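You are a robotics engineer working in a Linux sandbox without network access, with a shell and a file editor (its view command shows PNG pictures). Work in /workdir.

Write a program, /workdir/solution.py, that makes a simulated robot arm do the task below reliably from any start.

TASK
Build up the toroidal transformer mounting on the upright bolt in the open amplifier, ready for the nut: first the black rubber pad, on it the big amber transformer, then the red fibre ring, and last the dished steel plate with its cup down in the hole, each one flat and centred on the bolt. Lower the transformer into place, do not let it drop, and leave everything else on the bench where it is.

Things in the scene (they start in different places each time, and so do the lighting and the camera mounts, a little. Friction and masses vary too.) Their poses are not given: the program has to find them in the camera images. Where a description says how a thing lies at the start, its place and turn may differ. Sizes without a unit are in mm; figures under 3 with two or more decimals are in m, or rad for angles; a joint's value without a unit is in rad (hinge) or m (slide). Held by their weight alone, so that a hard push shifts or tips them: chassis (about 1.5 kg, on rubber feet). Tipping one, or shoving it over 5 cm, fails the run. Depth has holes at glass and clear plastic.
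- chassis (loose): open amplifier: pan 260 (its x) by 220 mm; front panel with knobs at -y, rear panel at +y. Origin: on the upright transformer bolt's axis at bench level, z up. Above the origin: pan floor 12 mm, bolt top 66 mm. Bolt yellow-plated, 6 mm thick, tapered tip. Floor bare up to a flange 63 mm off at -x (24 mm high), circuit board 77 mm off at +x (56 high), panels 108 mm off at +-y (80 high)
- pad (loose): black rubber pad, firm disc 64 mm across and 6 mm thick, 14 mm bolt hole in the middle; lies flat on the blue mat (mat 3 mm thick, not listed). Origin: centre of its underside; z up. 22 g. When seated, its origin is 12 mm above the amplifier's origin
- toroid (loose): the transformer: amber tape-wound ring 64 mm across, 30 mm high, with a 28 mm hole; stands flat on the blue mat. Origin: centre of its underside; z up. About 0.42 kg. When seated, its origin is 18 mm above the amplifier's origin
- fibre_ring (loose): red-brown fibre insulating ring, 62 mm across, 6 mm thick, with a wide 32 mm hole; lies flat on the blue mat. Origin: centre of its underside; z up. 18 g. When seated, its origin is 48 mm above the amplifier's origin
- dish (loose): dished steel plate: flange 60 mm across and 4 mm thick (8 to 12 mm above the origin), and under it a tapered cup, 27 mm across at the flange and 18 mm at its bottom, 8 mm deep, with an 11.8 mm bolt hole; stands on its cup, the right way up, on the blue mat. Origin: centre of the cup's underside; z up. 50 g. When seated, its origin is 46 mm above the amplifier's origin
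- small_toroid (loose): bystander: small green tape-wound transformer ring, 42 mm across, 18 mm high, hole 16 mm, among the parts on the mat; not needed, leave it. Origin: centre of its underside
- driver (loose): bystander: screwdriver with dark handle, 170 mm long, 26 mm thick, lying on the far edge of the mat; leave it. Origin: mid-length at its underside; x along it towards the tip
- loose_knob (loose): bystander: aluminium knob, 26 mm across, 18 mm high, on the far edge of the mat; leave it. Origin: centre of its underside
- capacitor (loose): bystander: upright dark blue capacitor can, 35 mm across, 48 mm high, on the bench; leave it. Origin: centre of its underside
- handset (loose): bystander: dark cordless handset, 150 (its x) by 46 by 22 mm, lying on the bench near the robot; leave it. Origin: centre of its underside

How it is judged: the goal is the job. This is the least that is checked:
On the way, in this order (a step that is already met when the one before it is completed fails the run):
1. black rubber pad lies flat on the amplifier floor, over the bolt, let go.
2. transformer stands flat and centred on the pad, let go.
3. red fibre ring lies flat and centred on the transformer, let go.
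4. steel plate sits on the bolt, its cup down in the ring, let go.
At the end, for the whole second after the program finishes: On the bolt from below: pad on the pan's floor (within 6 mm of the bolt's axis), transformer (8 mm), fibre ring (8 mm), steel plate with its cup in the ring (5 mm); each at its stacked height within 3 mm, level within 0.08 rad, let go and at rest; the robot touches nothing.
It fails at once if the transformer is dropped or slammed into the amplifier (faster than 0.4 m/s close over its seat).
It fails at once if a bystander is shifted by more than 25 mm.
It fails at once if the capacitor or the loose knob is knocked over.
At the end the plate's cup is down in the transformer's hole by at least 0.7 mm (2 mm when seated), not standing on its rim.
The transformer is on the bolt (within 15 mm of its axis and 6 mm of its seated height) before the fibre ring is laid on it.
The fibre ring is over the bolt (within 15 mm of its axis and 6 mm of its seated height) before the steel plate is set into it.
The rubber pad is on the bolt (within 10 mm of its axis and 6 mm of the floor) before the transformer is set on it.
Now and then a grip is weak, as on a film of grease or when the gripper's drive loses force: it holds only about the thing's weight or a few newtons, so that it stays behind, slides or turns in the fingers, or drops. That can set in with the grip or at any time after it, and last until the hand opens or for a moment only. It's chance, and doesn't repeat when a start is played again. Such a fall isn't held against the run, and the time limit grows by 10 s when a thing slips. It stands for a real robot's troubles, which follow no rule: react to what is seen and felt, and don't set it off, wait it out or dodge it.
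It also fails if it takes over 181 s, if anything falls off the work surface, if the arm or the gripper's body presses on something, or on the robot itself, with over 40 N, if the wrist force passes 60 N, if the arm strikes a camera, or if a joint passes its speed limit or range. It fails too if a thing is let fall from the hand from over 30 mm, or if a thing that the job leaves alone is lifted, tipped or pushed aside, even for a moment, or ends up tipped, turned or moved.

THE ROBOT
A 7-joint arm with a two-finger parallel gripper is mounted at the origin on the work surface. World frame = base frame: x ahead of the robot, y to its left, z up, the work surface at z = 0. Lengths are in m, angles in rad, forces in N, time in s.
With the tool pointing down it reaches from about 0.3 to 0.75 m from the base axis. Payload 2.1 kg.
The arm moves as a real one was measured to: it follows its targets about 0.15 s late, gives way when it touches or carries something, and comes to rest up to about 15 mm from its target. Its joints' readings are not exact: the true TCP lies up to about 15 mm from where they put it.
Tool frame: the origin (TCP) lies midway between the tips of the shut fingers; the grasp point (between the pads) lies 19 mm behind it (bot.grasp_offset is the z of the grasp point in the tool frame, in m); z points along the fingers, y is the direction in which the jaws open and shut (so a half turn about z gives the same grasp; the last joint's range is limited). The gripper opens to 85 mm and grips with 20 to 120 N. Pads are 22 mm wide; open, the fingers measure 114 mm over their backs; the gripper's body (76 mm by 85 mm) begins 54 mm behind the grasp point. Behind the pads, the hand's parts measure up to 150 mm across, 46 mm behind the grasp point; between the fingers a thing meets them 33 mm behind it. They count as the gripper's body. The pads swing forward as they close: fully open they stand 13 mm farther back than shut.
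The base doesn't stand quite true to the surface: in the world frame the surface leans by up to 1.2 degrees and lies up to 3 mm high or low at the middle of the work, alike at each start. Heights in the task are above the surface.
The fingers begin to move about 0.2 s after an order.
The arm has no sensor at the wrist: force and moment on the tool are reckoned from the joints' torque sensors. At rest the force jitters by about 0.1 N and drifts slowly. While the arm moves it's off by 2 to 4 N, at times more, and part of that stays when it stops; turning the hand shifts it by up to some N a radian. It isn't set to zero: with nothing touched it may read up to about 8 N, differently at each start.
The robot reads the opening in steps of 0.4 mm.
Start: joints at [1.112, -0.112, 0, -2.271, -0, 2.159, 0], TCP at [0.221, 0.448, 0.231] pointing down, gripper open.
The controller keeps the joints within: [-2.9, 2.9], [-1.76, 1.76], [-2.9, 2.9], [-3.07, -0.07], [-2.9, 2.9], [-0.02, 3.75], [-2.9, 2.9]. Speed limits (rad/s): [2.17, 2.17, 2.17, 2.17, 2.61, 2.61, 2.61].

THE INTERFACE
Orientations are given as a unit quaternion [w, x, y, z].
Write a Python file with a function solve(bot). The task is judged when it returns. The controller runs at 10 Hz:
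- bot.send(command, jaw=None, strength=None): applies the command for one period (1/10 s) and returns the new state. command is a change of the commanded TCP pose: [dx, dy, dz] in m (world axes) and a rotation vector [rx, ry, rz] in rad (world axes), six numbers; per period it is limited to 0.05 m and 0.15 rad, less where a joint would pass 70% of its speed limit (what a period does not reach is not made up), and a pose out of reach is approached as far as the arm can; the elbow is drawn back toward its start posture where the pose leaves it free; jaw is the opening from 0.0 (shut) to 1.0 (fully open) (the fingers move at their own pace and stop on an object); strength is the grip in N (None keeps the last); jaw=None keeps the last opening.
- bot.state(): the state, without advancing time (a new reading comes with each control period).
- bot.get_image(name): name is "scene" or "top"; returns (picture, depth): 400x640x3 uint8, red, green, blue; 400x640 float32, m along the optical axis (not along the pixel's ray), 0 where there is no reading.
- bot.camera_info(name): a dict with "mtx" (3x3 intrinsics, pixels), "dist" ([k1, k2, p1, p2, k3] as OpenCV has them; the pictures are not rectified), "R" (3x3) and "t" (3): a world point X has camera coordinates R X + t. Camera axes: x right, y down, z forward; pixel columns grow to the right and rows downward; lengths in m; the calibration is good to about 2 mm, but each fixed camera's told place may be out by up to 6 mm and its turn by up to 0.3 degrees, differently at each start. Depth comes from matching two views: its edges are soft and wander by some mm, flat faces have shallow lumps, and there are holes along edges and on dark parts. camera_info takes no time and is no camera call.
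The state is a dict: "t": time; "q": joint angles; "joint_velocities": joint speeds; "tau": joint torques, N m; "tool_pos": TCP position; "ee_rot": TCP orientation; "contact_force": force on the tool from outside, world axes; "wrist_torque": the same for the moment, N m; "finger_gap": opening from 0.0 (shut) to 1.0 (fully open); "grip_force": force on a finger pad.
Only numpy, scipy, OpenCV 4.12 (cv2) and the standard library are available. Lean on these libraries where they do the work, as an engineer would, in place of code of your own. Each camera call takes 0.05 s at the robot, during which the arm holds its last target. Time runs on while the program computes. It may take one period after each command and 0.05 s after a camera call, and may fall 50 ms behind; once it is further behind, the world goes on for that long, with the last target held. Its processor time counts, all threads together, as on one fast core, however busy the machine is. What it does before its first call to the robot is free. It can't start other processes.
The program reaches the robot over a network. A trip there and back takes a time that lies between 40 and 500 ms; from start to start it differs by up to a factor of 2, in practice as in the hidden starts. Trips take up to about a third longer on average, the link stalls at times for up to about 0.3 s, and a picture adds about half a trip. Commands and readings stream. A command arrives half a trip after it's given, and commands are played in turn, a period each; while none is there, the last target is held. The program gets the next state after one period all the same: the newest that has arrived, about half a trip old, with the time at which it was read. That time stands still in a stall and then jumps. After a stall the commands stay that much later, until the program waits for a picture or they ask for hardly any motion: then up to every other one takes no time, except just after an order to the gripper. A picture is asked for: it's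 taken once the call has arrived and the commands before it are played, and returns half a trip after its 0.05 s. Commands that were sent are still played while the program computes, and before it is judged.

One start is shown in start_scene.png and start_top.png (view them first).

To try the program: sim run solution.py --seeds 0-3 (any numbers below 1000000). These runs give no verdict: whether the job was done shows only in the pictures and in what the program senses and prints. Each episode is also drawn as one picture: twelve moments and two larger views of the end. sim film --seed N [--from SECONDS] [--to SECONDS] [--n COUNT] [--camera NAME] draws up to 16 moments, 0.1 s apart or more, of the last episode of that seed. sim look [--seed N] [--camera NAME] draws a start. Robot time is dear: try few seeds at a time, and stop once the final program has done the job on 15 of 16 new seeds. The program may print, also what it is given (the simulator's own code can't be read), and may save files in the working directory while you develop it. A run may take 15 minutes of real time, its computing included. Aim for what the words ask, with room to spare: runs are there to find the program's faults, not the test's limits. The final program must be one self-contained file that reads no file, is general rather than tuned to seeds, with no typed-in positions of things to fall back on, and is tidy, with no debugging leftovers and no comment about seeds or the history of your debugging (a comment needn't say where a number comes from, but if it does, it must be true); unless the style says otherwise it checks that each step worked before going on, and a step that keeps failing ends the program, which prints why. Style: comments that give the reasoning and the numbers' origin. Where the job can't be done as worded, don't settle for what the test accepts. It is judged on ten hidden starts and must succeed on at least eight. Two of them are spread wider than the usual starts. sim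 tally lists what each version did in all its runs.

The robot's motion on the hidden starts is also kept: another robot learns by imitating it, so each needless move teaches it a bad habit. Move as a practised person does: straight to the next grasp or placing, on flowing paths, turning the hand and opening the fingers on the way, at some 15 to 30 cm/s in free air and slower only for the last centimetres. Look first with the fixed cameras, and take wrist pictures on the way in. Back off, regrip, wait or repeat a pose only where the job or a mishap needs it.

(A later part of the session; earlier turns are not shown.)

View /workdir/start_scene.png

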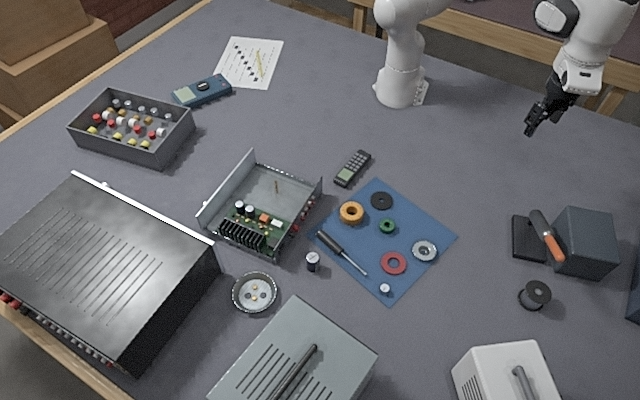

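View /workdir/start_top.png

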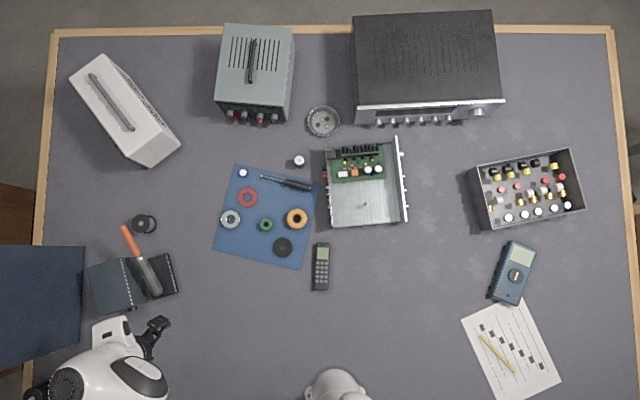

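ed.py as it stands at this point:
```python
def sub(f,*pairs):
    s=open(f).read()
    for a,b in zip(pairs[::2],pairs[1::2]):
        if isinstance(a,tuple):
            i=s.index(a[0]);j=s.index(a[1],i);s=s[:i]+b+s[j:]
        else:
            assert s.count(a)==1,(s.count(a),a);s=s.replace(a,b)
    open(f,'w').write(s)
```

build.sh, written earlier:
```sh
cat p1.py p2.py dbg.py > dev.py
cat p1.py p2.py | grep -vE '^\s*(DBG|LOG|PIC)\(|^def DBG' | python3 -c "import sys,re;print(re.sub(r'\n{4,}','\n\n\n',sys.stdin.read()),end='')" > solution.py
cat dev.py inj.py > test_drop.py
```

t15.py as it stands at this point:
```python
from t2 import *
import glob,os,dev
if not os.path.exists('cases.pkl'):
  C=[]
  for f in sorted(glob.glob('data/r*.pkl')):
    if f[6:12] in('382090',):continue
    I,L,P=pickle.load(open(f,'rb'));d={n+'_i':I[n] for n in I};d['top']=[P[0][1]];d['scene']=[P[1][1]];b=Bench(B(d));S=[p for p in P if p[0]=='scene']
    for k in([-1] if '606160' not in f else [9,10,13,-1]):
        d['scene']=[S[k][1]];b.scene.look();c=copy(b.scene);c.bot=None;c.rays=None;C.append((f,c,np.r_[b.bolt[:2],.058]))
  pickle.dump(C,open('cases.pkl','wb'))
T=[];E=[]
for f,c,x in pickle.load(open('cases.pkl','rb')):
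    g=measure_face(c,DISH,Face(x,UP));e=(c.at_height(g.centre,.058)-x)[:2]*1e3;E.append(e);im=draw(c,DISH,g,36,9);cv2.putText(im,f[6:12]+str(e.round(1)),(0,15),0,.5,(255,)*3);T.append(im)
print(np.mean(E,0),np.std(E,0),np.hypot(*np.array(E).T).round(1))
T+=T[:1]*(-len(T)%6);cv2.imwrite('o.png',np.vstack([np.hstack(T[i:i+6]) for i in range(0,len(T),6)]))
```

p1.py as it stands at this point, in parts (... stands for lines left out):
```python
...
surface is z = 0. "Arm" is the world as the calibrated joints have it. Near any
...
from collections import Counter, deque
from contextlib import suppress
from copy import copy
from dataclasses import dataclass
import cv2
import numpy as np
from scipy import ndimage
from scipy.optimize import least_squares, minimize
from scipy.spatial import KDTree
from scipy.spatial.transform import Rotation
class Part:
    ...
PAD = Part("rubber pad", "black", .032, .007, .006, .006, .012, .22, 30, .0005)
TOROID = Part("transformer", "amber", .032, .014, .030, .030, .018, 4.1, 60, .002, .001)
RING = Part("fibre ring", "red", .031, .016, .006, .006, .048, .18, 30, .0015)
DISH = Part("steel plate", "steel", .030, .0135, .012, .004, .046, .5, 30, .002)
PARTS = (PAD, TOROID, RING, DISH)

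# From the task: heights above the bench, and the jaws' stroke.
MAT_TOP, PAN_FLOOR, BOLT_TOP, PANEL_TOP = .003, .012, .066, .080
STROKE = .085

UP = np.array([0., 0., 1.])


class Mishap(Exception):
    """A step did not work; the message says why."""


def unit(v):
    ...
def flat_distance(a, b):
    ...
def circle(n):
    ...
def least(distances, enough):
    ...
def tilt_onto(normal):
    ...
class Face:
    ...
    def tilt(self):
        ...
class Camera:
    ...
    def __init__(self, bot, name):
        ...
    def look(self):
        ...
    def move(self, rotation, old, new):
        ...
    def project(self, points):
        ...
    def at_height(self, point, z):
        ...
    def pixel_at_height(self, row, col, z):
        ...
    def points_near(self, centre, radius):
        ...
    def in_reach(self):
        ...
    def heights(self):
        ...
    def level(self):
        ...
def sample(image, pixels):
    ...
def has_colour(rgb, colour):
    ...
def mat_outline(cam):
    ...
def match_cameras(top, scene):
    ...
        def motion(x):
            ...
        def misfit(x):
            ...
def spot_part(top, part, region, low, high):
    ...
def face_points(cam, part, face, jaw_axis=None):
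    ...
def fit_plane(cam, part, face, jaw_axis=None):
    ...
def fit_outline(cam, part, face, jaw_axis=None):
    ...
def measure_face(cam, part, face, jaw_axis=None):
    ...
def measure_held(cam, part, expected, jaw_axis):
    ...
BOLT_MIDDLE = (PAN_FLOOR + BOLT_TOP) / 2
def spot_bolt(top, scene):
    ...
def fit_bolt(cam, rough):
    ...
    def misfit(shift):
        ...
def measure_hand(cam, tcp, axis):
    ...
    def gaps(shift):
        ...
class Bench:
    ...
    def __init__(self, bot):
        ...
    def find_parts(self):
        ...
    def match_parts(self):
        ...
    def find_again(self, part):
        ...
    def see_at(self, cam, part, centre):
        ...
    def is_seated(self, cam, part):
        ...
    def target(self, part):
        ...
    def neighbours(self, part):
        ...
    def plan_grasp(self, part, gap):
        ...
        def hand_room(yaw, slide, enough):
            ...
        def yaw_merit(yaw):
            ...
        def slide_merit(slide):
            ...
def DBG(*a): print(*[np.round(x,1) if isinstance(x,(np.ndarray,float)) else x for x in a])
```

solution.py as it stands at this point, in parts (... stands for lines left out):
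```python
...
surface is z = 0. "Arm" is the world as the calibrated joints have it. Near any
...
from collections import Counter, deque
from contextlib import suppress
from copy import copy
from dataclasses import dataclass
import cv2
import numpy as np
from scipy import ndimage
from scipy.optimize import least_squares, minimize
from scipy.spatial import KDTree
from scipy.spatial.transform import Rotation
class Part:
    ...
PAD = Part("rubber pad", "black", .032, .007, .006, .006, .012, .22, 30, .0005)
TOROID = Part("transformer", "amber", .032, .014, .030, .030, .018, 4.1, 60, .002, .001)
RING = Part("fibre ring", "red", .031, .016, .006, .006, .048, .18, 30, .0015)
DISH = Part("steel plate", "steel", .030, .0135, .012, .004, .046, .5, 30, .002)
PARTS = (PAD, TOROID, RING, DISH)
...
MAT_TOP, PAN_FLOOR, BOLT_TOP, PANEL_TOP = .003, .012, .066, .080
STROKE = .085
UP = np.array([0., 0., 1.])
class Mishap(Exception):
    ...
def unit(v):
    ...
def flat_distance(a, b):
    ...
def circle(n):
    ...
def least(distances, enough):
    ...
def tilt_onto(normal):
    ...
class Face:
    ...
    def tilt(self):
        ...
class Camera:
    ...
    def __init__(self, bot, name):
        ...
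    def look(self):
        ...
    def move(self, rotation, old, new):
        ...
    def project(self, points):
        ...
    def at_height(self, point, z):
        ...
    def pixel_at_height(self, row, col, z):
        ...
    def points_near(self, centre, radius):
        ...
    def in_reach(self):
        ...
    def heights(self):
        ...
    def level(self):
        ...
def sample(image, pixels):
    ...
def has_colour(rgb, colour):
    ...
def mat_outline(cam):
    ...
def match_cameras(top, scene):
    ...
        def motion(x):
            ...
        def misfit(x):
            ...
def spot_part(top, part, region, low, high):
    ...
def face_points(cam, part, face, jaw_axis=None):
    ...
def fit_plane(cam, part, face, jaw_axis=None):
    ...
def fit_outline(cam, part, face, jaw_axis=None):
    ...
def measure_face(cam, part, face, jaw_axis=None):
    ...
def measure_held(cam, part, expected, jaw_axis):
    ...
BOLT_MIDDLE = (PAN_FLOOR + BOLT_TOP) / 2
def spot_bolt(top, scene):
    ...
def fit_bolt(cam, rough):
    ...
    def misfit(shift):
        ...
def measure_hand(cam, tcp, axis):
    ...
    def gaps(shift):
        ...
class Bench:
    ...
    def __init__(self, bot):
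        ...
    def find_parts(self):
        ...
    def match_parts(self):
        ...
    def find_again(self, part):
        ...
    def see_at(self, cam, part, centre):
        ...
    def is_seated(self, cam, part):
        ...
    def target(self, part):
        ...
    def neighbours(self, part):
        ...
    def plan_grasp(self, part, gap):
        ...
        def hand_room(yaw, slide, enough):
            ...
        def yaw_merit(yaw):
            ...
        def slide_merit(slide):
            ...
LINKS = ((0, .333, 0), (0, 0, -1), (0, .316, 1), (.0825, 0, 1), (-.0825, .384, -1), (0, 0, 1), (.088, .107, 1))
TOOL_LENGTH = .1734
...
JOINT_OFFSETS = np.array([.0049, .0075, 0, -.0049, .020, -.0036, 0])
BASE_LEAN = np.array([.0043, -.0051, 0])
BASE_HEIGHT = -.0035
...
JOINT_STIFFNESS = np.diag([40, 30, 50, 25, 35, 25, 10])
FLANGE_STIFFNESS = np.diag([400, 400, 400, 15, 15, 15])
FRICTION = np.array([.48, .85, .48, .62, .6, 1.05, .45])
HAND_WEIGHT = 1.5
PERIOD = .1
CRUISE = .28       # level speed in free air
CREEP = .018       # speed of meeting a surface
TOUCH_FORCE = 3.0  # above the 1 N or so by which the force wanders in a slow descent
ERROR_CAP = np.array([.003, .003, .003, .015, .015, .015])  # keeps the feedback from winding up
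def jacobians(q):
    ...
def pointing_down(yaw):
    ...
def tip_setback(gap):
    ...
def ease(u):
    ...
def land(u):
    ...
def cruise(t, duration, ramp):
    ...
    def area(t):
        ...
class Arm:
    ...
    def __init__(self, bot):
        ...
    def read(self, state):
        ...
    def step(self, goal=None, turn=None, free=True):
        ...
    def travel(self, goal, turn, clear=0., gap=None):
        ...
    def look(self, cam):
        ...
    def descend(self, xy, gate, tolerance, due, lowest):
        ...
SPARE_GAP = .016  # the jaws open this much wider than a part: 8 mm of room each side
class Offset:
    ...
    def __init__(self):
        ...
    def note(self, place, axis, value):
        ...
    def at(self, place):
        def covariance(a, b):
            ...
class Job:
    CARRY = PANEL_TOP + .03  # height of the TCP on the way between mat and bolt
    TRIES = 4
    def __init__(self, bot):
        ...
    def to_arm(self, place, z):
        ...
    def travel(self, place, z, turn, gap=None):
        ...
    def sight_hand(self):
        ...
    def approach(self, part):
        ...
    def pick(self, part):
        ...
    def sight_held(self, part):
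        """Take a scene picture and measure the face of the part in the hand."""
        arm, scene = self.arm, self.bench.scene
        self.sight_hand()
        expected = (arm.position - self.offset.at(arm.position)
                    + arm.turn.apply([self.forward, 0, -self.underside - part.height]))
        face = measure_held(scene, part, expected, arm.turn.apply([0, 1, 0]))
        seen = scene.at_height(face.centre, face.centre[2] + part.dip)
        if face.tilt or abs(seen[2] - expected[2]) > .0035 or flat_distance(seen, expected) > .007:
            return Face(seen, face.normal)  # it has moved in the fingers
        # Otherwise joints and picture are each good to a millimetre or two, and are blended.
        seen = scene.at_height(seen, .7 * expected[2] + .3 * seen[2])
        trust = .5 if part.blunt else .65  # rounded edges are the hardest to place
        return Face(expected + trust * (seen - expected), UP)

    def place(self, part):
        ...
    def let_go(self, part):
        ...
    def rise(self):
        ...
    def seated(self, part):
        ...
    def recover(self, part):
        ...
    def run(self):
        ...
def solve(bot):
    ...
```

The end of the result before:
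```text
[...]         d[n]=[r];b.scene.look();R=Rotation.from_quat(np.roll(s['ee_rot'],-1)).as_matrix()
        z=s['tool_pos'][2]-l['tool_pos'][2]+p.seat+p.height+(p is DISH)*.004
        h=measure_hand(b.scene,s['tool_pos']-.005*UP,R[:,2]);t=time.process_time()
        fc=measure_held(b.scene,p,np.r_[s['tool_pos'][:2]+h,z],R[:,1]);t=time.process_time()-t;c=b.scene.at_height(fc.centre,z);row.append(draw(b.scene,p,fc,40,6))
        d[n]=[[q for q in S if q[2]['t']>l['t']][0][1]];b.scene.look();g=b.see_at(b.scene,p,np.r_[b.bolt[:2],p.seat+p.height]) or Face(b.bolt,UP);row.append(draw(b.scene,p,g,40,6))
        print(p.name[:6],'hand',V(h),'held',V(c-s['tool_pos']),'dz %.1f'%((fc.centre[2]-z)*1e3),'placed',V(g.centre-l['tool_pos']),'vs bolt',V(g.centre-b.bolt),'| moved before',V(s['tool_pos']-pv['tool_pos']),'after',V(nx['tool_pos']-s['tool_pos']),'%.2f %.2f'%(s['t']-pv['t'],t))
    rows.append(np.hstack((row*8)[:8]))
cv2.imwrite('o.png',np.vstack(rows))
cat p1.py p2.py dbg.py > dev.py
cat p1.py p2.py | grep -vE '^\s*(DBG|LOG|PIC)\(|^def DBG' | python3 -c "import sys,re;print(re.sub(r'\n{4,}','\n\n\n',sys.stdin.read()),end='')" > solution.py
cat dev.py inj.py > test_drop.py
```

```bash
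cd /workdir && sed -n 322,345p p1.py; cat t2.py; cat dbg.py; ls data | wc -l; ls data | head -80
```

```text
    shift = np.zeros(3)
    for step in (.001, .0002):
        shifts = shift + np.mgrid[-5:6, -5:6].reshape(2, -1).T * step @ axes
        pixels = cam.project(outline + shifts[:, None])
        edge = np.linalg.norm([sample(plane, pixels + across) - sample(plane, pixels - across)
                               for plane in np.moveaxis(cam.rgb, -1, 0)], axis=0)
        # The root keeps a few glints from outweighing the rest of the outline.
        shift = shifts[np.argmax(np.sqrt(edge + 5) @ lengths)]
    return Face(face.centre + shift, face.normal)


def measure_face(cam, part, face, jaw_axis=None):
    """Refine a rough face: the line of sight from the edges, the range from the depth."""
    for _ in range(2):
        face = fit_outline(cam, part, fit_plane(cam, part, face, jaw_axis), jaw_axis)
    return fit_plane(cam, part, face, jaw_axis)


def measure_held(cam, part, expected, jaw_axis):
    """The face of the part in the hand, which may have slid or swung between the pads.

    The jaws centre it along their axis. The other three freedoms are searched for
    the pose that puts most depth points on its face and outer wall.
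    """
import pickle,time
from p1 import *
import p1;p1.DBG=lambda *a:0
class B:
    def __init__(s,d):s.d=d
    def camera_info(s,n):return s.d[n+'_i']
    def get_image(s,n):return s.d[n][0]
def draw(cam,part,f,n=40,k=6):
    u=cam.project(f.centre).round();im=cv2.resize(cv2.getRectSubPix(cam.rgb.astype('u1')[...,::-1].copy(),(n+1,n+1),tuple(u))[:n,:n],None,fx=k,fy=k,interpolation=cv2.INTER_CUBIC)
    a=np.linspace(0,6.283,32);w=np.c_[np.cos(a),np.sin(a)]@tilt_onto(f.normal).as_matrix().T[:2]
    for r,z,c in((part.radius,0,(0,255,0)),(part.hole,0,(0,255,0)),(part.radius,part.rim,(0,255,255))):
        for p in (cam.project(f.centre+r*w-z*f.normal)-u+n/2+.5)*k-.5:cv2.circle(im,tuple(p.round().astype(int).tolist()),1,c,-1)
    return im
if __name__=='__main__':
  cols=[]
  for s in range(8):
    b=Bench(B(pickle.load(open(f'data/s{s}.pkl','rb'))));col=[]
    for p in PARTS:
        f=b.faces[p];col.append(draw(b.top,p,f))
        try:g=f;f=measure_face(b.scene,p,f);print(s,p.name,((b.scene.at_height(f.centre,g.centre[2])-g.centre)*1e3).round(1),((f.centre-g.centre)*1e3).round(1))
        except Mishap as e:print(s,e)
        col.append(draw(b.scene,p,f))
    cols.append(np.vstack(col))
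  cv2.imwrite('o.png',np.hstack(cols))

import pickle,sys
def PIC(a,c):pass
_L=[];_P=[];_solve=solve
np.set_printoptions(suppress=True,linewidth=200)
def LOG(a):_L.append(dict(a.state,goal=a.goal,sent=a.sent,e=(a.turn*a.goal_turn.inv()).as_rotvec(),drag=a.drag.copy(),trim=a.trim.copy(),tag=sys._getframe(2).f_code.co_name))
class Rec:
    def __init__(s,b):s.b=b
    def __getattr__(s,k):return getattr(s.b,k)
    def get_image(s,n):
        r=s.b.get_image(n);_P.append((n,r,s.b.state()));return r
def solve(bot):
    I={n:bot.camera_info(n) for n in('top','scene')}
    try:_solve(Rec(bot))
    finally:
        f='data/r%d.pkl'%int(abs(I['top']['t'][0])*1e7);print(f,bot.state()['t']);pickle.dump((I,_L,_P),open(f,'wb'))
58
c132150.pkl
c146613.pkl
c159708.pkl
c224761.pkl
c262734.pkl
c275783.pkl
c327916.pkl
c347155.pkl
c367685.pkl
c389215.pkl
c399169.pkl
c418913.pkl
c424000.pkl
c444376.pkl
c461102.pkl
c469576.pkl
c475769.pkl
c476450.pkl
c487168.pkl
c497876.pkl
c504045.pkl
c519275.pkl
c519728.pkl
c536216.pkl
c551754.pkl
c570987.pkl
c608996.pkl
c639025.pkl
c671247.pkl
c75422.pkl
ex0.pkl
r136735.pkl
r167488.pkl
r201021.pkl
r240346.pkl
r276168.pkl
r278326.pkl
r355748.pkl
r382090.pkl
r390954.pkl
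r444376.pkl
r461102.pkl
r519728.pkl
r551754.pkl
r590732.pkl
r606160.pkl
r614637.pkl
r774982.pkl
r8976.pkl
s0.pkl
s1.pkl
s2.pkl
s3.pkl
s4.pkl
s5.pkl
s6.pkl
s7.pkl
x_dish.pkl
```

```bash
cd /workdir && cat > t20.py <<'E'
import sys,glob
from t2 import *
import dev
np.set_printoptions(precision=1,suppress=True,linewidth=200,sign=' ',floatmode='fixed')
ims=[]
def cal(s):
    a=dev.Arm.__new__(dev.Arm);a.read(s);return a
for f in sorted(glob.glob('data/r*.pkl')):
    I,L,P=pickle.load(open(f,'rb'))
    d={n+'_i':I[n] for n in I};d['top']=[P[0][1]];d['scene']=[P[1][1]];bot=B(d);b=Bench(bot)
    V=lambda v:Rotation.from_rotvec(-UP*b.view_yaw).apply(np.r_[v[:2],0])[:2]*1e3
    S=[p for p in P if p[0]=='scene'];p=TOROID
    for k,(n,r,s) in enumerate(S):
        if not(s['grip_force']>45 and flat_distance(np.array(s['tool_pos']),b.bolt)<.03):continue
        l=[q for q in L if q['t']>s['t'] and q['tag']=='let_go']
        if not l: continue
        l=l[0];a,al=cal(s),cal(l);ok=flat_distance(al.position,b.bolt)<.03
        d[n]=[r];b.scene.look()
        z=a.position[2]-al.position[2]+p.seat+p.height if ok else .112
        h=measure_hand(b.scene,a.position,a.turn.apply(UP));ex=np.r_[a.position[:2]+h,z]
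        try: fc=measure_held(b.scene,p,ex,a.turn.apply([0,1,0]))
        except Mishap as e: print(e);fc=Face(ex,UP)
        c=b.scene.at_height(fc.centre,z);ims.append(draw(b.scene,p,fc,48,6));cv2.putText(ims[-1],str(len(ims)),(4,20),0,.7,(255,255,255),2)
        d[n]=[S[min(k+1,len(S)-1)][1]];b.scene.look();g=b.see_at(b.scene,p,np.r_[b.bolt[:2],p.seat+p.height])
        print(len(ims),f[6:-4],'held-hand',V(c-ex),'dz %.1f tilt %.2f'%((fc.centre[2]-z)*1e3,fc.tilt),'placed-hand',g and V(g.centre-al.position-np.r_[h,0]),'vs bolt',g and V(g.centre-b.bolt),'bolt',b.bolt[:2]*1e3)
while len(ims)%6:ims.append(ims[0]*0)
cv2.imwrite('o.png',np.vstack([np.hstack(ims[i:i+6]) for i in range(0,len(ims),6)]))
E
python3 t20.py
```

View /workdir/o.png

```text
1 136735 held-hand [-4.2  0.9] dz -1.5 tilt 0.00 placed-hand [-1.8  3.1] vs bolt [-1.8  3.1] bolt [ 445.6 -275.3]
2 167488 held-hand [ 1.9 -0.3] dz -2.0 tilt 0.00 placed-hand [-0.3  0.7] vs bolt [-6.0 -1.1] bolt [ 571.6  328.4]
3 201021 held-hand [ 0.3  1.0] dz -1.1 tilt 0.00 placed-hand [-0.2  0.9] vs bolt [-1.6 -0.1] bolt [ 416.6  270.3]
4 240346 held-hand [-3.9  0.3] dz -1.5 tilt 0.00 placed-hand [ 3.8  1.3] vs bolt [ 4.2  1.3] bolt [ 436.7 -263.3]
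5 276168 held-hand [-5.1 -0.6] dz -1.2 tilt 0.00 placed-hand [-4.3  0.8] vs bolt [-2.1  1.4] bolt [ 459.1  210.7]
6 278326 held-hand [ 2.1 -0.2] dz -3.2 tilt 0.00 placed-hand [ 0.8 -0.6] vs bolt [ 1.5 -2.0] bolt [ 444.5 -216.3]
7 355748 held-hand [ 0.8  0.4] dz -0.3 tilt 0.00 placed-hand [ 0.3 -0.6] vs bolt [ 1.4  0.1] bolt [ 430.7  232.6]
8 382090 held-hand [ 2.5  0.7] dz -0.9 tilt 0.00 placed-hand [ 0.5 -1.3] vs bolt [-0.4  0.7] bolt [ 551.3  249.7]
9 390954 held-hand [ 2.6 -0.4] dz -3.7 tilt 0.00 placed-hand None vs bolt None bolt [ 479.1 -118.0]
10 390954 held-hand [ 1.4  0.2] dz -2.3 tilt 0.00 placed-hand None vs bolt None bolt [ 479.1 -118.0]
11 390954 held-hand [ 1.6  0.6] dz -3.0 tilt 0.00 placed-hand None vs bolt None bolt [ 479.1 -118.0]
12 390954 held-hand [-1.9  1.1] dz -1.0 tilt 0.00 placed-hand [ 0.7  2.8] vs bolt [-2.7  0.7] bolt [ 479.1 -118.0]
13 444376 held-hand [-3.6 -0.7] dz -0.5 tilt 0.00 placed-hand [-3.6  0.7] vs bolt [-0.5  1.8] bolt [ 431.6  356.3]
14 461102 held-hand [-1.4  0.4] dz -0.2 tilt 0.00 placed-hand [-1.3  1.7] vs bolt [-0.3  1.7] bolt [ 461.3 -285.6]
15 519728 held-hand [ 0.7  2.3] dz -1.3 tilt 0.00 placed-hand [ 0.1  1.2] vs bolt [-0.5 -0.3] bolt [ 457.5  295.3]
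16 551754 held-hand [-0.3  0.2] dz -1.6 tilt 0.00 placed-hand [ 1.6  1.9] vs bolt [ 0.6  0.8] bolt [ 452.7 -222.5]
17 590732 held-hand [-0.2 -0.3] dz -0.9 tilt 0.00 placed-hand [ 5.2  1.7] vs bolt [ 0.7  2.2] bolt [487.9 -96.2]
18 606160 held-hand [ 0.0  1.7] dz -2.6 tilt 0.00 placed-hand [-0.4  2.1] vs bolt [ 1.6  1.5] bolt [ 504.7 -260.2]
19 614637 held-hand [ 0.9  2.5] dz -4.2 tilt 0.00 placed-hand None vs bolt None bolt [ 411.1 -215.5]
20 614637 held-hand [-3.0  2.7] dz -3.5 tilt 0.00 placed-hand [-2.7  2.4] vs bolt [-0.6 -0.1] bolt [ 411.1 -215.5]
21 774982 held-hand [-7.0 -1.5] dz -2.0 tilt 0.00 placed-hand [-2.3  2.5] vs bolt [ 2.9  3.5] bolt [ 591.4 -145.9]
22 774982 held-hand [-2.6  2.5] dz -2.0 tilt 0.00 placed-hand [-1.5  2.2] vs bolt [ 0.5  0.9] bolt [ 591.4 -145.9]
23 8976 held-hand [-11.4   1.0] dz -0.4 tilt 0.00 placed-hand None vs bolt None bolt [ 563.1 -149.4]
the scene camera does not see the transformer where it should be
24 8976 held-hand [ 0.0  0.0] dz 0.0 tilt 0.00 placed-hand None vs bolt None bolt [ 563.1 -149.4]
25 8976 held-hand [-9.9 -1.6] dz -1.2 tilt 0.00 placed-hand None vs bolt None bolt [ 563.1 -149.4]
26 8976 held-hand [-6.3  3.2] dz -0.6 tilt 0.00 placed-hand [-1.1  2.8] vs bolt [ 2.3  0.1] bolt [ 563.1 -149.4]
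```

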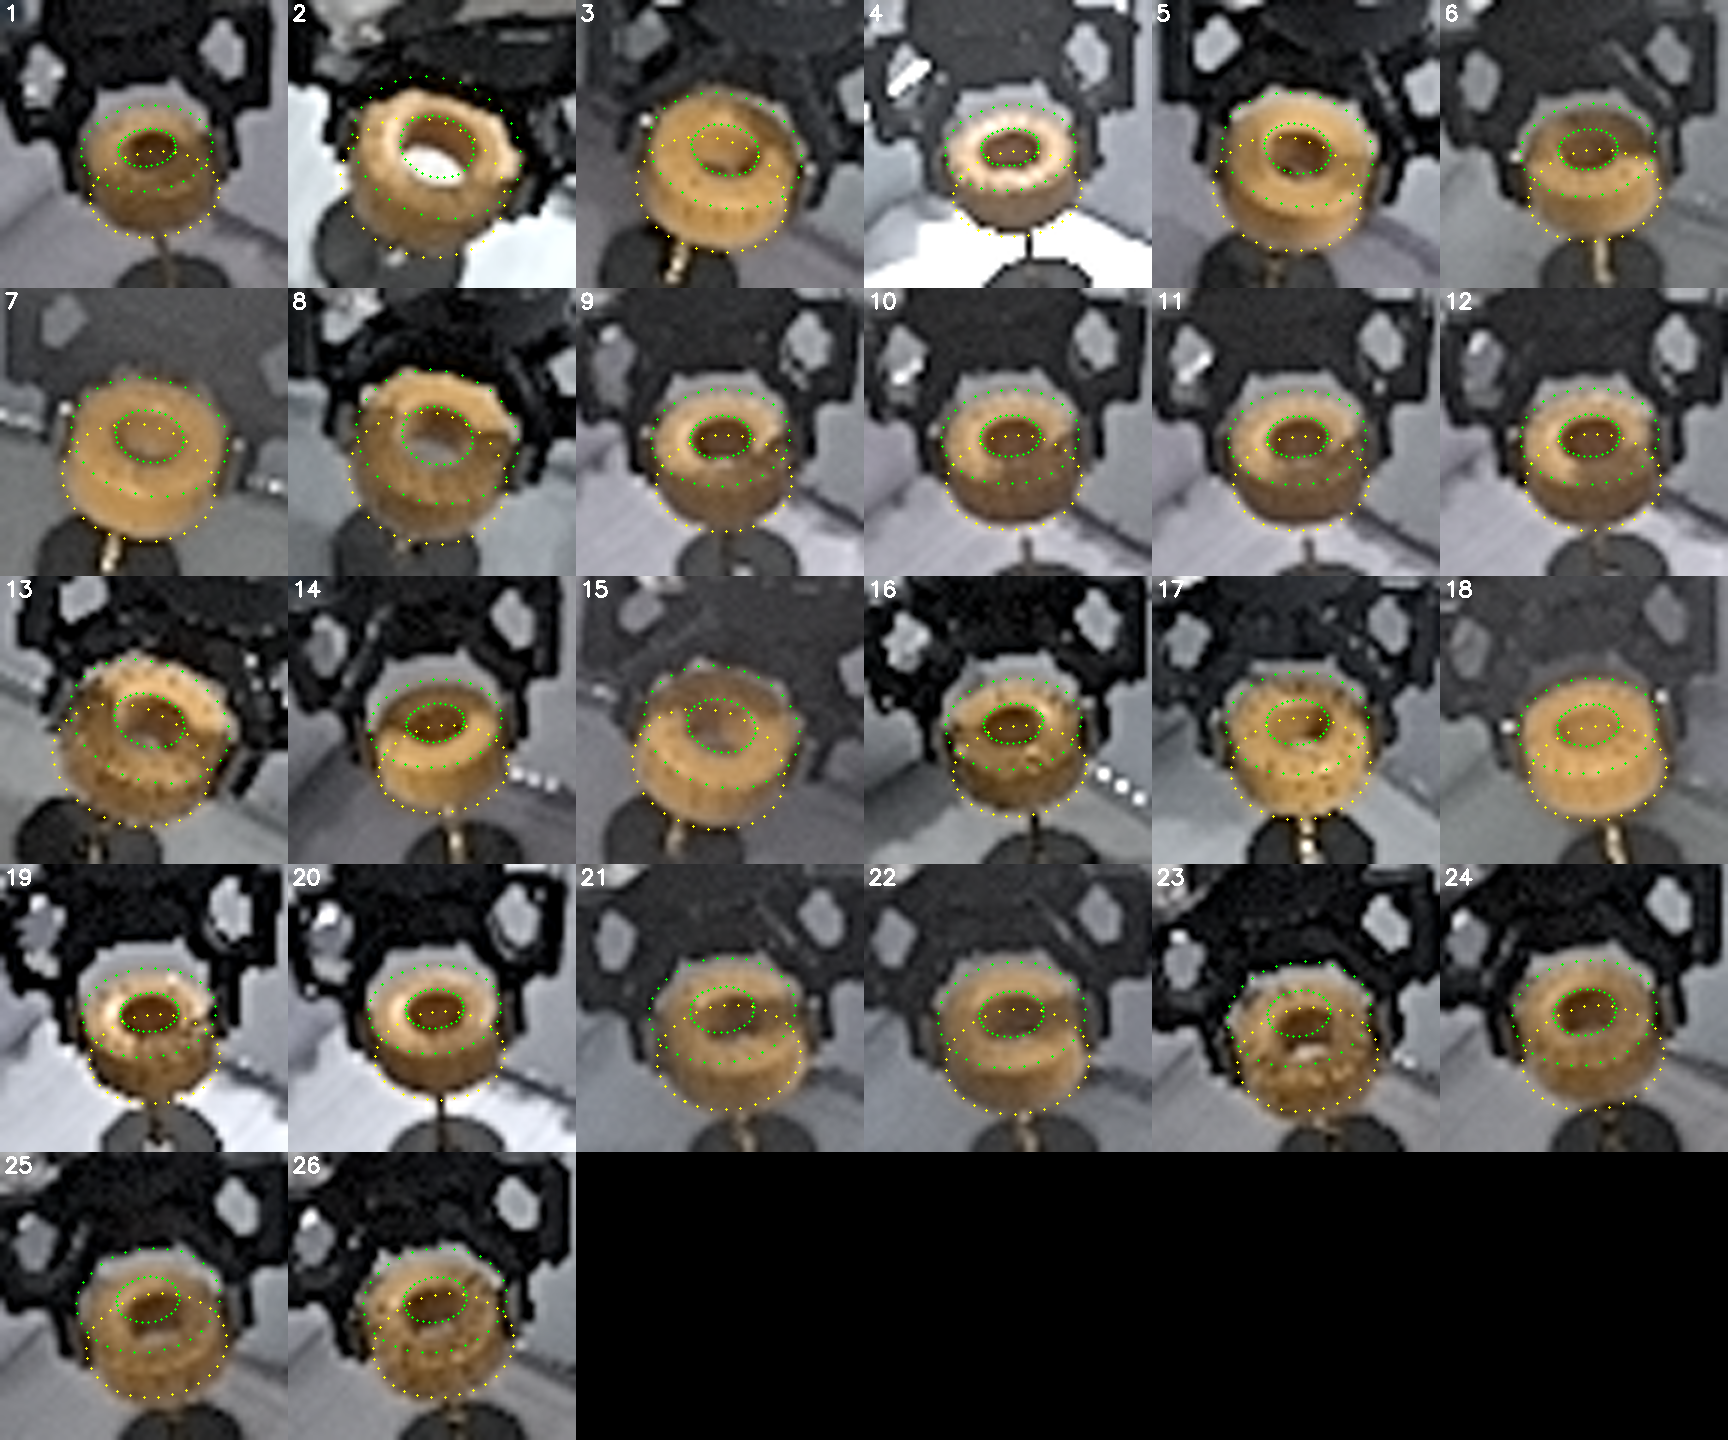

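```bash
cd /workdir && cp p1.py p1_v2.py && cp p2.py p2_v2.py && python3 - <<'E'
from ed import sub
sub('p1.py','''    shift = np.zeros(3)
    for step in (.001, .0002):''','''    planes = np.moveaxis(cam.rgb, -1, 0)
    if part is TOROID:
        # Red minus blue picks out amber; the black hand behind it has stronger edges, but grey ones.
        planes = [planes[0] - planes[2], GW * planes[1]]
    shift = np.zeros(3)
    for step in (.001, .0002):''','''for plane in np.moveaxis(cam.rgb, -1, 0)], axis=0)''','''for plane in planes], axis=0)''','UP = np.array([0., 0., 1.])','UP = np.array([0., 0., 1.])\nimport os;GW=float(os.environ.get("GW",0))')
E
for g in .6 .3 0; do echo GW $g; GW=$g python3 t20.py | cut -c1-105; done
```

View /workdir/o.png

```text
GW .6
1 136735 held-hand [-4.0  1.3] dz -1.6 tilt 0.00 placed-hand [-1.8  2.8] vs bolt [-1.8  2.8] bolt [ 445.6
2 167488 held-hand [ 1.9 -0.3] dz -2.0 tilt 0.00 placed-hand [-0.6  0.5] vs bolt [-6.2 -1.3] bolt [ 571.6
3 201021 held-hand [ 0.1  1.0] dz -1.1 tilt 0.00 placed-hand [-0.4  0.8] vs bolt [-1.9 -0.3] bolt [ 416.6
4 240346 held-hand [-4.0  0.2] dz -1.5 tilt 0.00 placed-hand [ 3.8  1.3] vs bolt [ 4.2  1.3] bolt [ 436.7
5 276168 held-hand [-3.3  0.8] dz -1.1 tilt 0.00 placed-hand [-4.5  0.8] vs bolt [-2.3  1.4] bolt [ 459.1
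6 278326 held-hand [ 2.2 -0.0] dz -3.2 tilt 0.00 placed-hand [ 0.9 -0.7] vs bolt [ 1.6 -2.1] bolt [ 444.5
7 355748 held-hand [ 0.9  0.6] dz -0.3 tilt 0.00 placed-hand [ 0.0 -0.7] vs bolt [ 1.2 -0.0] bolt [ 430.7
8 382090 held-hand [ 2.3  0.7] dz -0.9 tilt 0.00 placed-hand [ 0.1 -1.4] vs bolt [-0.9  0.6] bolt [ 551.3
9 390954 held-hand [ 2.2 -0.4] dz -3.6 tilt 0.00 placed-hand None vs bolt None bolt [ 479.1 -118.0]
10 390954 held-hand [ 1.2  0.3] dz -2.4 tilt 0.00 placed-hand None vs bolt None bolt [ 479.1 -118.0]
11 390954 held-hand [ 1.6  0.6] dz -3.0 tilt 0.00 placed-hand None vs bolt None bolt [ 479.1 -118.0]
12 390954 held-hand [-1.9  1.1] dz -1.0 tilt 0.00 placed-hand [ 0.8  3.2] vs bolt [-2.6  1.2] bolt [ 479.
13 444376 held-hand [-3.6 -0.3] dz -0.5 tilt 0.00 placed-hand [-3.8  0.5] vs bolt [-0.7  1.6] bolt [ 431.
14 461102 held-hand [-1.3  0.8] dz -0.1 tilt 0.00 placed-hand [-1.5  1.9] vs bolt [-0.4  1.8] bolt [ 461.
15 519728 held-hand [ 0.7  2.3] dz -1.3 tilt 0.00 placed-hand [-0.1  1.2] vs bolt [-0.7 -0.3] bolt [ 457.
16 551754 held-hand [-0.3  0.2] dz -1.6 tilt 0.00 placed-hand [ 1.6  1.9] vs bolt [ 0.6  0.8] bolt [ 452.
17 590732 held-hand [ 0.1  0.2] dz -0.9 tilt 0.00 placed-hand [ 3.9  2.0] vs bolt [-0.6  2.5] bolt [487.9
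18 606160 held-hand [ 0.1  1.6] dz -2.6 tilt 0.00 placed-hand [-0.4  2.1] vs bolt [ 1.6  1.5] bolt [ 504.
19 614637 held-hand [ 0.9  2.5] dz -4.2 tilt 0.00 placed-hand None vs bolt None bolt [ 411.1 -215.5]
20 614637 held-hand [-2.8  2.6] dz -3.5 tilt 0.00 placed-hand [-3.2  1.8] vs bolt [-1.1 -0.7] bolt [ 411.
21 774982 held-hand [-2.6  3.0] dz -1.7 tilt 0.00 placed-hand [-2.1  2.4] vs bolt [ 3.1  3.4] bolt [ 591.
22 774982 held-hand [-2.1  2.4] dz -2.0 tilt 0.00 placed-hand [-1.5  2.0] vs bolt [ 0.5  0.6] bolt [ 591.
23 8976 held-hand [-10.7   0.9] dz -0.6 tilt 0.00 placed-hand None vs bolt None bolt [ 563.1 -149.4]
24 8976 held-hand [-1.9  0.5] dz -1.5 tilt 0.00 placed-hand None vs bolt None bolt [ 563.1 -149.4]
25 8976 held-hand [-0.6 -1.1] dz -0.6 tilt 0.00 placed-hand None vs bolt None bolt [ 563.1 -149.4]
26 8976 held-hand [-6.6  3.1] dz -0.6 tilt 0.00 placed-hand [-1.2  2.9] vs bolt [ 2.1  0.3] bolt [ 563.1 
GW .3
1 136735 held-hand [-3.9  1.5] dz -1.7 tilt 0.00 placed-hand [-2.0  2.7] vs bolt [-1.9  2.6] bolt [ 445.6
2 167488 held-hand [ 1.7 -0.3] dz -2.0 tilt 0.00 placed-hand [-0.8  0.5] vs bolt [-6.4 -1.3] bolt [ 571.6
3 201021 held-hand [ 0.4  1.2] dz -1.1 tilt 0.00 placed-hand [-0.7  0.6] vs bolt [-2.1 -0.5] bolt [ 416.6
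4 240346 held-hand [-4.1  0.0] dz -1.6 tilt 0.00 placed-hand [ 4.0  1.2] vs bolt [ 4.3  1.2] bolt [ 436.7
5 276168 held-hand [-3.1  1.6] dz -1.0 tilt 0.00 placed-hand [-4.7  0.9] vs bolt [-2.5  1.5] bolt [ 459.1
6 278326 held-hand [ 2.2  0.3] dz -3.2 tilt 0.00 placed-hand [ 1.1 -0.5] vs bolt [ 1.7 -2.0] bolt [ 444.5
7 355748 held-hand [ 1.0  0.4] dz -0.3 tilt 0.00 placed-hand [-0.1 -0.5] vs bolt [ 1.1  0.2] bolt [ 430.7
8 382090 held-hand [ 2.2  0.3] dz -0.9 tilt 0.00 placed-hand [-0.2 -1.6] vs bolt [-1.1  0.5] bolt [ 551.3
9 390954 held-hand [ 2.5 -0.6] dz -3.6 tilt 0.00 placed-hand None vs bolt None bolt [ 479.1 -118.0]
10 390954 held-hand [ 1.2  0.3] dz -2.4 tilt 0.00 placed-hand None vs bolt None bolt [ 479.1 -118.0]
11 390954 held-hand [ 1.6  0.6] dz -3.0 tilt 0.00 placed-hand None vs bolt None bolt [ 479.1 -118.0]
12 390954 held-hand [-1.7  1.0] dz -1.0 tilt 0.00 placed-hand [ 0.9  3.1] vs bolt [-2.5  1.0] bolt [ 479.
13 444376 held-hand [-3.8  0.9] dz -0.4 tilt 0.00 placed-hand [-4.2  0.3] vs bolt [-1.1  1.4] bolt [ 431.
14 461102 held-hand [-1.4  0.7] dz -0.2 tilt 0.00 placed-hand [-1.6  2.3] vs bolt [-0.6  2.3] bolt [ 461.
15 519728 held-hand [-0.0  1.4] dz -1.3 tilt 0.00 placed-hand [-0.1  1.2] vs bolt [-0.7 -0.3] bolt [ 457.
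16 551754 held-hand [-0.3  0.2] dz -1.6 tilt 0.00 placed-hand [ 1.5  2.0] vs bolt [ 0.5  0.9] bolt [ 452.
17 590732 held-hand [ 0.2  0.6] dz -0.9 tilt 0.00 placed-hand [ 3.6  1.9] vs bolt [-0.9  2.5] bolt [487.9
18 606160 held-hand [ 0.1  1.6] dz -2.6 tilt 0.00 placed-hand [-0.4  2.1] vs bolt [ 1.6  1.5] bolt [ 504.
19 614637 held-hand [ 0.9  2.5] dz -4.2 tilt 0.00 placed-hand None vs bolt None bolt [ 411.1 -215.5]
20 614637 held-hand [-2.8  2.6] dz -3.5 tilt 0.00 placed-hand [-3.3  1.6] vs bolt [-1.2 -0.8] bolt [ 411.
21 774982 held-hand [-2.0  2.8] dz -1.6 tilt 0.00 placed-hand [-2.0  2.5] vs bolt [ 3.2  3.5] bolt [ 591.
22 774982 held-hand [-1.7  2.5] dz -2.1 tilt 0.00 placed-hand [-1.5  2.0] vs bolt [ 0.5  0.6] bolt [ 591.
23 8976 held-hand [-0.1  2.3] dz -0.3 tilt 0.00 placed-hand None vs bolt None bolt [ 563.1 -149.4]
24 8976 held-hand [-1.8  0.3] dz -1.5 tilt 0.00 placed-hand None vs bolt None bolt [ 563.1 -149.4]
25 8976 held-hand [-0.5 -0.9] dz -0.6 tilt 0.00 placed-hand None vs bolt None bolt [ 563.1 -149.4]
26 8976 held-hand [-0.4  1.4] dz -0.4 tilt 0.00 placed-hand [-1.4  3.0] vs bolt [ 2.0  0.4] bolt [ 563.1 
GW 0
1 136735 held-hand [-3.5  1.6] dz -1.9 tilt 0.00 placed-hand [-2.5  2.7] vs bolt [-2.5  2.6] bolt [ 445.6
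2 167488 held-hand [ 1.2  0.5] dz -1.9 tilt 0.00 placed-hand [-1.8  0.2] vs bolt [-7.4 -1.6] bolt [ 571.6
3 201021 held-hand [ 0.9  1.7] dz -1.1 tilt 0.00 placed-hand [-1.1  0.5] vs bolt [-2.5 -0.6] bolt [ 416.6
4 240346 held-hand [-4.6  0.1] dz -1.6 tilt 0.00 placed-hand [ 4.7  1.1] vs bolt [ 5.0  1.1] bolt [ 436.7
5 276168 held-hand [-3.2  1.8] dz -1.0 tilt 0.00 placed-hand [-5.3  1.0] vs bolt [-3.1  1.6] bolt [ 459.1
6 278326 held-hand [ 1.7  0.9] dz -3.3 tilt 0.00 placed-hand [ 1.4  0.5] vs bolt [ 2.1 -0.9] bolt [ 444.5
7 355748 held-hand [ 1.2  0.3] dz -0.3 tilt 0.00 placed-hand [-0.3 -0.2] vs bolt [ 0.9  0.4] bolt [ 430.7
8 382090 held-hand [ 0.9 -0.2] dz -1.0 tilt 0.00 placed-hand [-0.4 -1.5] vs bolt [-1.3  0.5] bolt [ 551.3
9 390954 held-hand [ 4.1 -0.8] dz -3.9 tilt 0.00 placed-hand None vs bolt None bolt [ 479.1 -118.0]
10 390954 held-hand [ 2.8  0.4] dz -2.1 tilt 0.00 placed-hand None vs bolt None bolt [ 479.1 -118.0]
11 390954 held-hand [ 2.7  0.5] dz -3.1 tilt 0.00 placed-hand None vs bolt None bolt [ 479.1 -118.0]
12 390954 held-hand [-0.6  0.9] dz -0.9 tilt 0.00 placed-hand [ 1.6  2.7] vs bolt [-1.8  0.6] bolt [ 479.
13 444376 held-hand [-3.4  1.1] dz -0.2 tilt 0.00 placed-hand [-4.8  0.3] vs bolt [-1.7  1.5] bolt [ 431.
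14 461102 held-hand [-1.4  0.4] dz -0.2 tilt 0.00 placed-hand [-2.2  2.6] vs bolt [-1.1  2.5] bolt [ 461.
15 519728 held-hand [-0.3  1.0] dz -1.4 tilt 0.00 placed-hand [-0.8  0.7] vs bolt [-1.4 -0.8] bolt [ 457.
16 551754 held-hand [ 0.2  0.8] dz -1.7 tilt 0.00 placed-hand [ 1.3  2.4] vs bolt [ 0.3  1.3] bolt [ 452.
17 590732 held-hand [ 0.3  0.8] dz -0.9 tilt 0.00 placed-hand [ 3.0  1.9] vs bolt [-1.5  2.4] bolt [487.9
18 606160 held-hand [ 0.1  1.6] dz -2.6 tilt 0.00 placed-hand [ 0.5  2.1] vs bolt [ 2.4  1.5] bolt [ 504.
19 614637 held-hand [ 1.8  1.5] dz -4.1 tilt 0.00 placed-hand None vs bolt None bolt [ 411.1 -215.5]
20 614637 held-hand [-2.4  1.7] dz -3.5 tilt 0.00 placed-hand [-3.4  1.5] vs bolt [-1.3 -1.0] bolt [ 411.
21 774982 held-hand [-1.3  2.4] dz -1.5 tilt 0.00 placed-hand [-1.7  2.5] vs bolt [ 3.5  3.6] bolt [ 591.
22 774982 held-hand [-0.7  2.7] dz -2.0 tilt 0.00 placed-hand [-1.3  2.4] vs bolt [ 0.7  1.0] bolt [ 591.
23 8976 held-hand [-0.3  2.1] dz -0.2 tilt 0.00 placed-hand None vs bolt None bolt [ 563.1 -149.4]
24 8976 held-hand [-0.4  0.1] dz -1.3 tilt 0.00 placed-hand None vs bolt None bolt [ 563.1 -149.4]
25 8976 held-hand [-0.1 -0.7] dz -0.7 tilt 0.00 placed-hand None vs bolt None bolt [ 563.1 -149.4]
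26 8976 held-hand [-1.0  0.9] dz -0.4 tilt 0.00 placed-hand [-1.3  2.7] vs bolt [ 2.0  0.1] bolt [ 563.1
```

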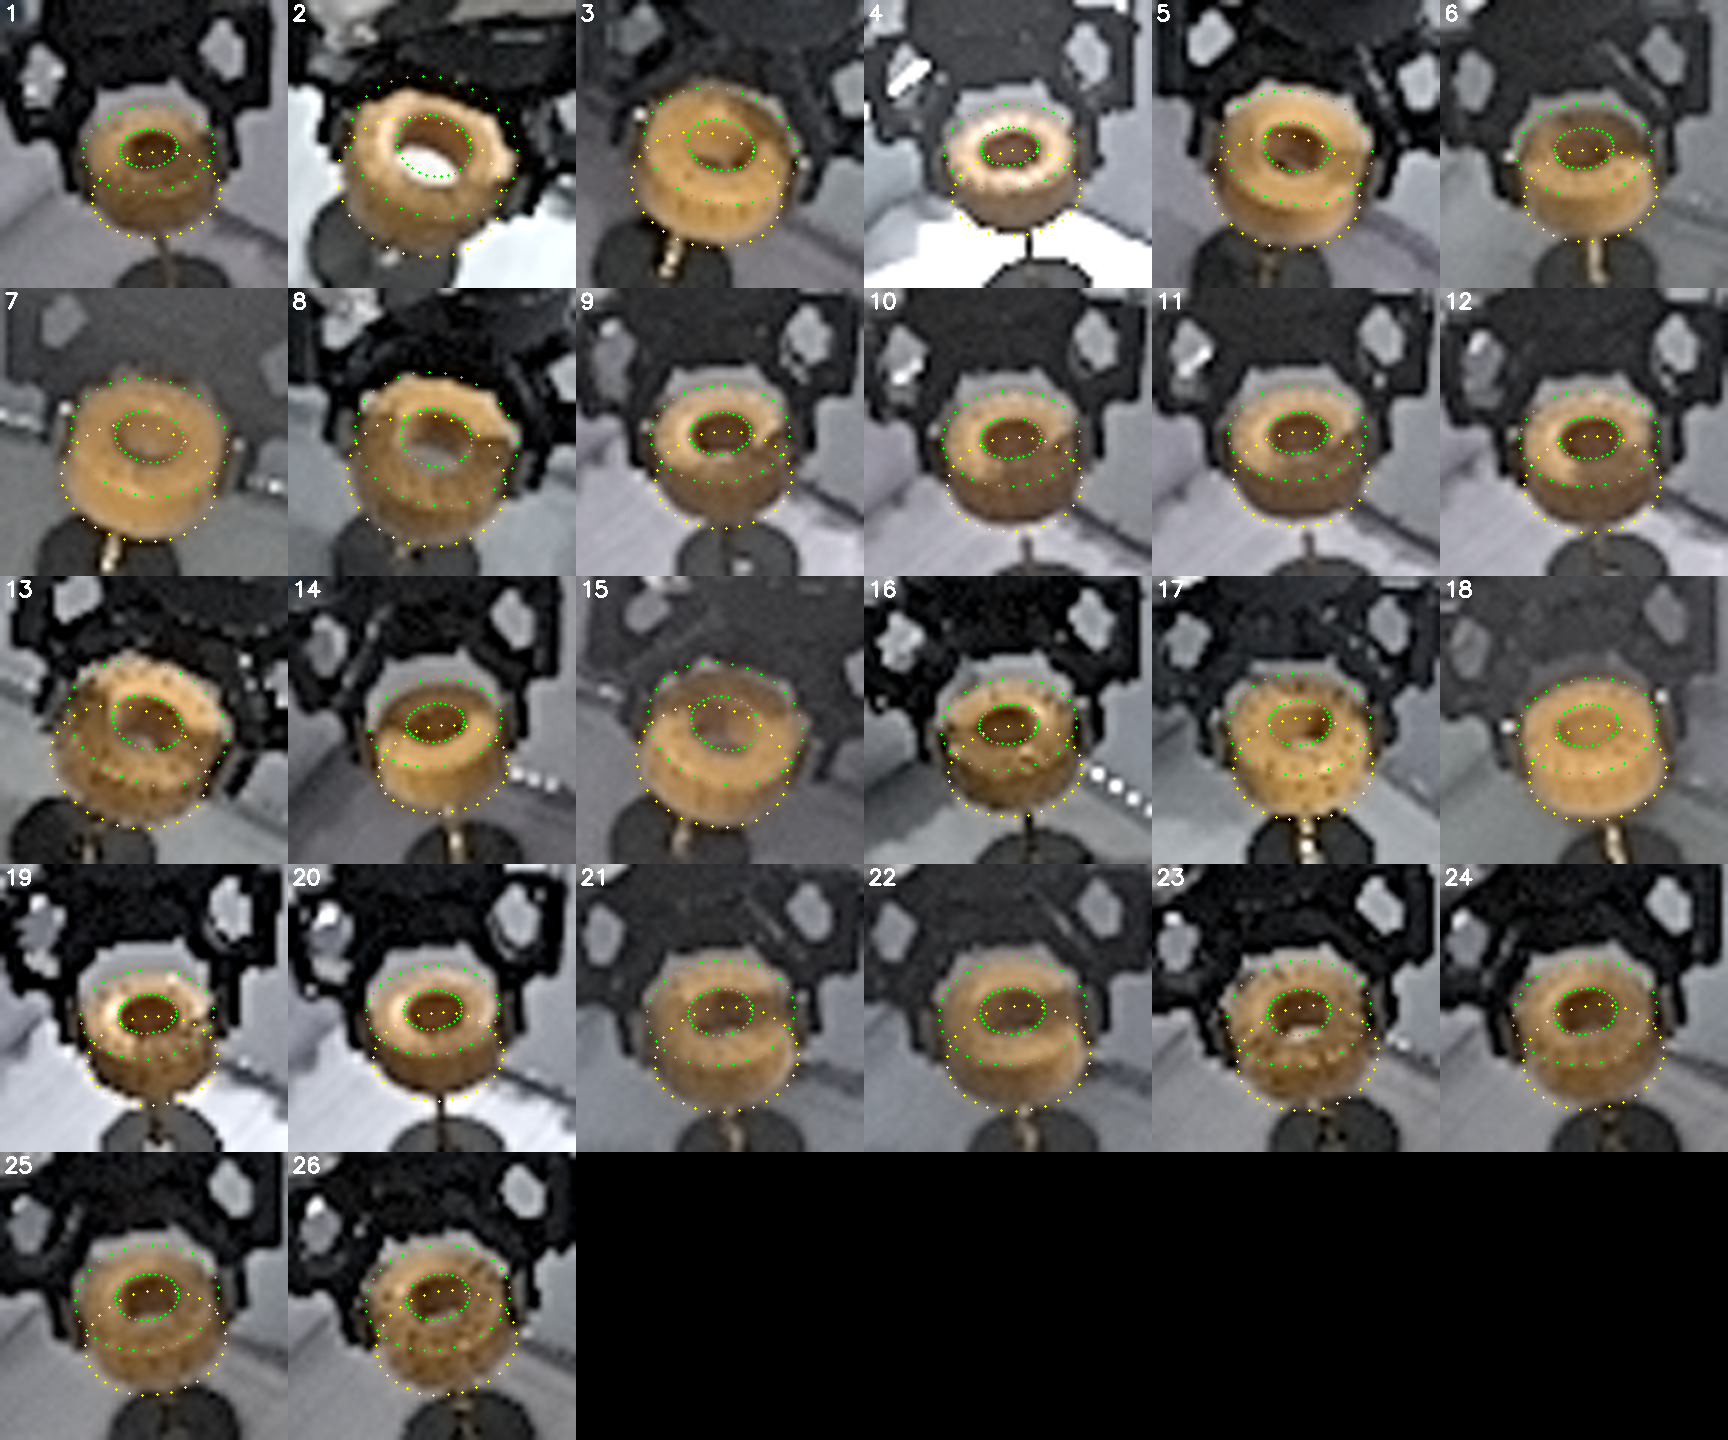

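```bash
cd /workdir && python3 - <<'E'
from ed import sub
sub('p1.py','\nimport os;GW=float(os.environ.get("GW",0))','','''        # Red minus blue picks out amber; the black hand behind it has stronger edges, but grey ones.
        planes = [planes[0] - planes[2], GW * planes[1]]''','''        # The hand's edges just behind it are stronger than its own, but colourless. So red
        # minus blue has most say, with a little brightness, which is sharper.
        planes = [planes[0] - planes[2], .25 * planes[1]]''')
sub('p2.py','''        if face.tilt or abs(seen[2] - expected[2]) > .0035 or flat_distance(seen, expected) > .007:
            return Face(seen, face.normal)  # it has moved in the fingers
        # Otherwise joints and picture are each good to a millimetre or two, and are blended.
        seen = scene.at_height(seen, .7 * expected[2] + .3 * seen[2])
''','''        if face.tilt or flat_distance(seen, expected) > .007 + 3 * part.blunt:
            return Face(seen, face.normal)  # it has swung or shifted in the fingers
        if abs(seen[2] - expected[2]) > .0035:
            expected[2] = seen[2]  # it has slid along them
        # For the rest, joints and picture are each good to a millimetre or two, and are blended.
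        seen = scene.at_height(seen, .7 * expected[2] + .3 * seen[2])
''')
E
sh build.sh; grep -nE 'DBG|LOG|PIC|seed|pickle|environ' solution.py
cat > t21.py <<'E'
import glob,pickle,numpy as np,p1,p1_v2
from t2 import B
p1_v2.DBG=lambda *a:0
o=[]
for f in sorted(glob.glob('data/[crs]*.pkl')):
    d=pickle.load(open(f,'rb'))
    if isinstance(d,tuple):
        I,P=d[0],d[-1];d={n+'_i':I[n] for n in I};d['top']=[P[0][1]];d['scene']=[P[1][1]]
    a,b=p1.Bench(B(d)),p1_v2.Bench(B(d))
    o.append((a.faces[p1.TOROID].centre-b.faces[p1_v2.TOROID].centre)[:2]*1e3)
o=np.array(o);print(len(o),o.mean(0),o.std(0),abs(o).max(0))
E
python3 t21.py; cat sheet.py
```

```text
56 [-0.06071429  0.08928571] [0.24471454 0.3603959 ] [1. 2.]
import sys,glob,cv2,numpy as np,os
T=[]
for s in range(int(sys.argv[1]),int(sys.argv[2])+1):
    im=cv2.imread(max(glob.glob(f'pics/film_*_{s}.png'),key=os.path.getmtime));e=im[675:,600:]
    h=cv2.cvtColor(e,cv2.COLOR_BGR2HSV);m=((h[...,0]>9)&(h[...,0]<25)&(h[...,1]>60)).astype('f4');m[:120]=0;m[340:]=0;m[:,:185]=0;m[:,490:]=0
    y,x=np.unravel_index(cv2.blur(m,(21,21)).argmax(),m.shape)
    z=cv2.resize(e[y-30:y+26,x-28:x+28],(400,400),interpolation=cv2.INTER_CUBIC);cv2.putText(z,str(s),(5,25),0,.8,(0,255,0),2)
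    d=cv2.resize(cv2.convertScaleAbs(cv2.absdiff(im[:225,:300],im[450:675,900:]),alpha=3)[50:200,55:265],(560,400));T.append(np.hstack([z,d]))
cv2.imwrite('o.png',np.vstack([np.hstack(T[i:i+2]) for i in range(0,len(T),2)]))
```

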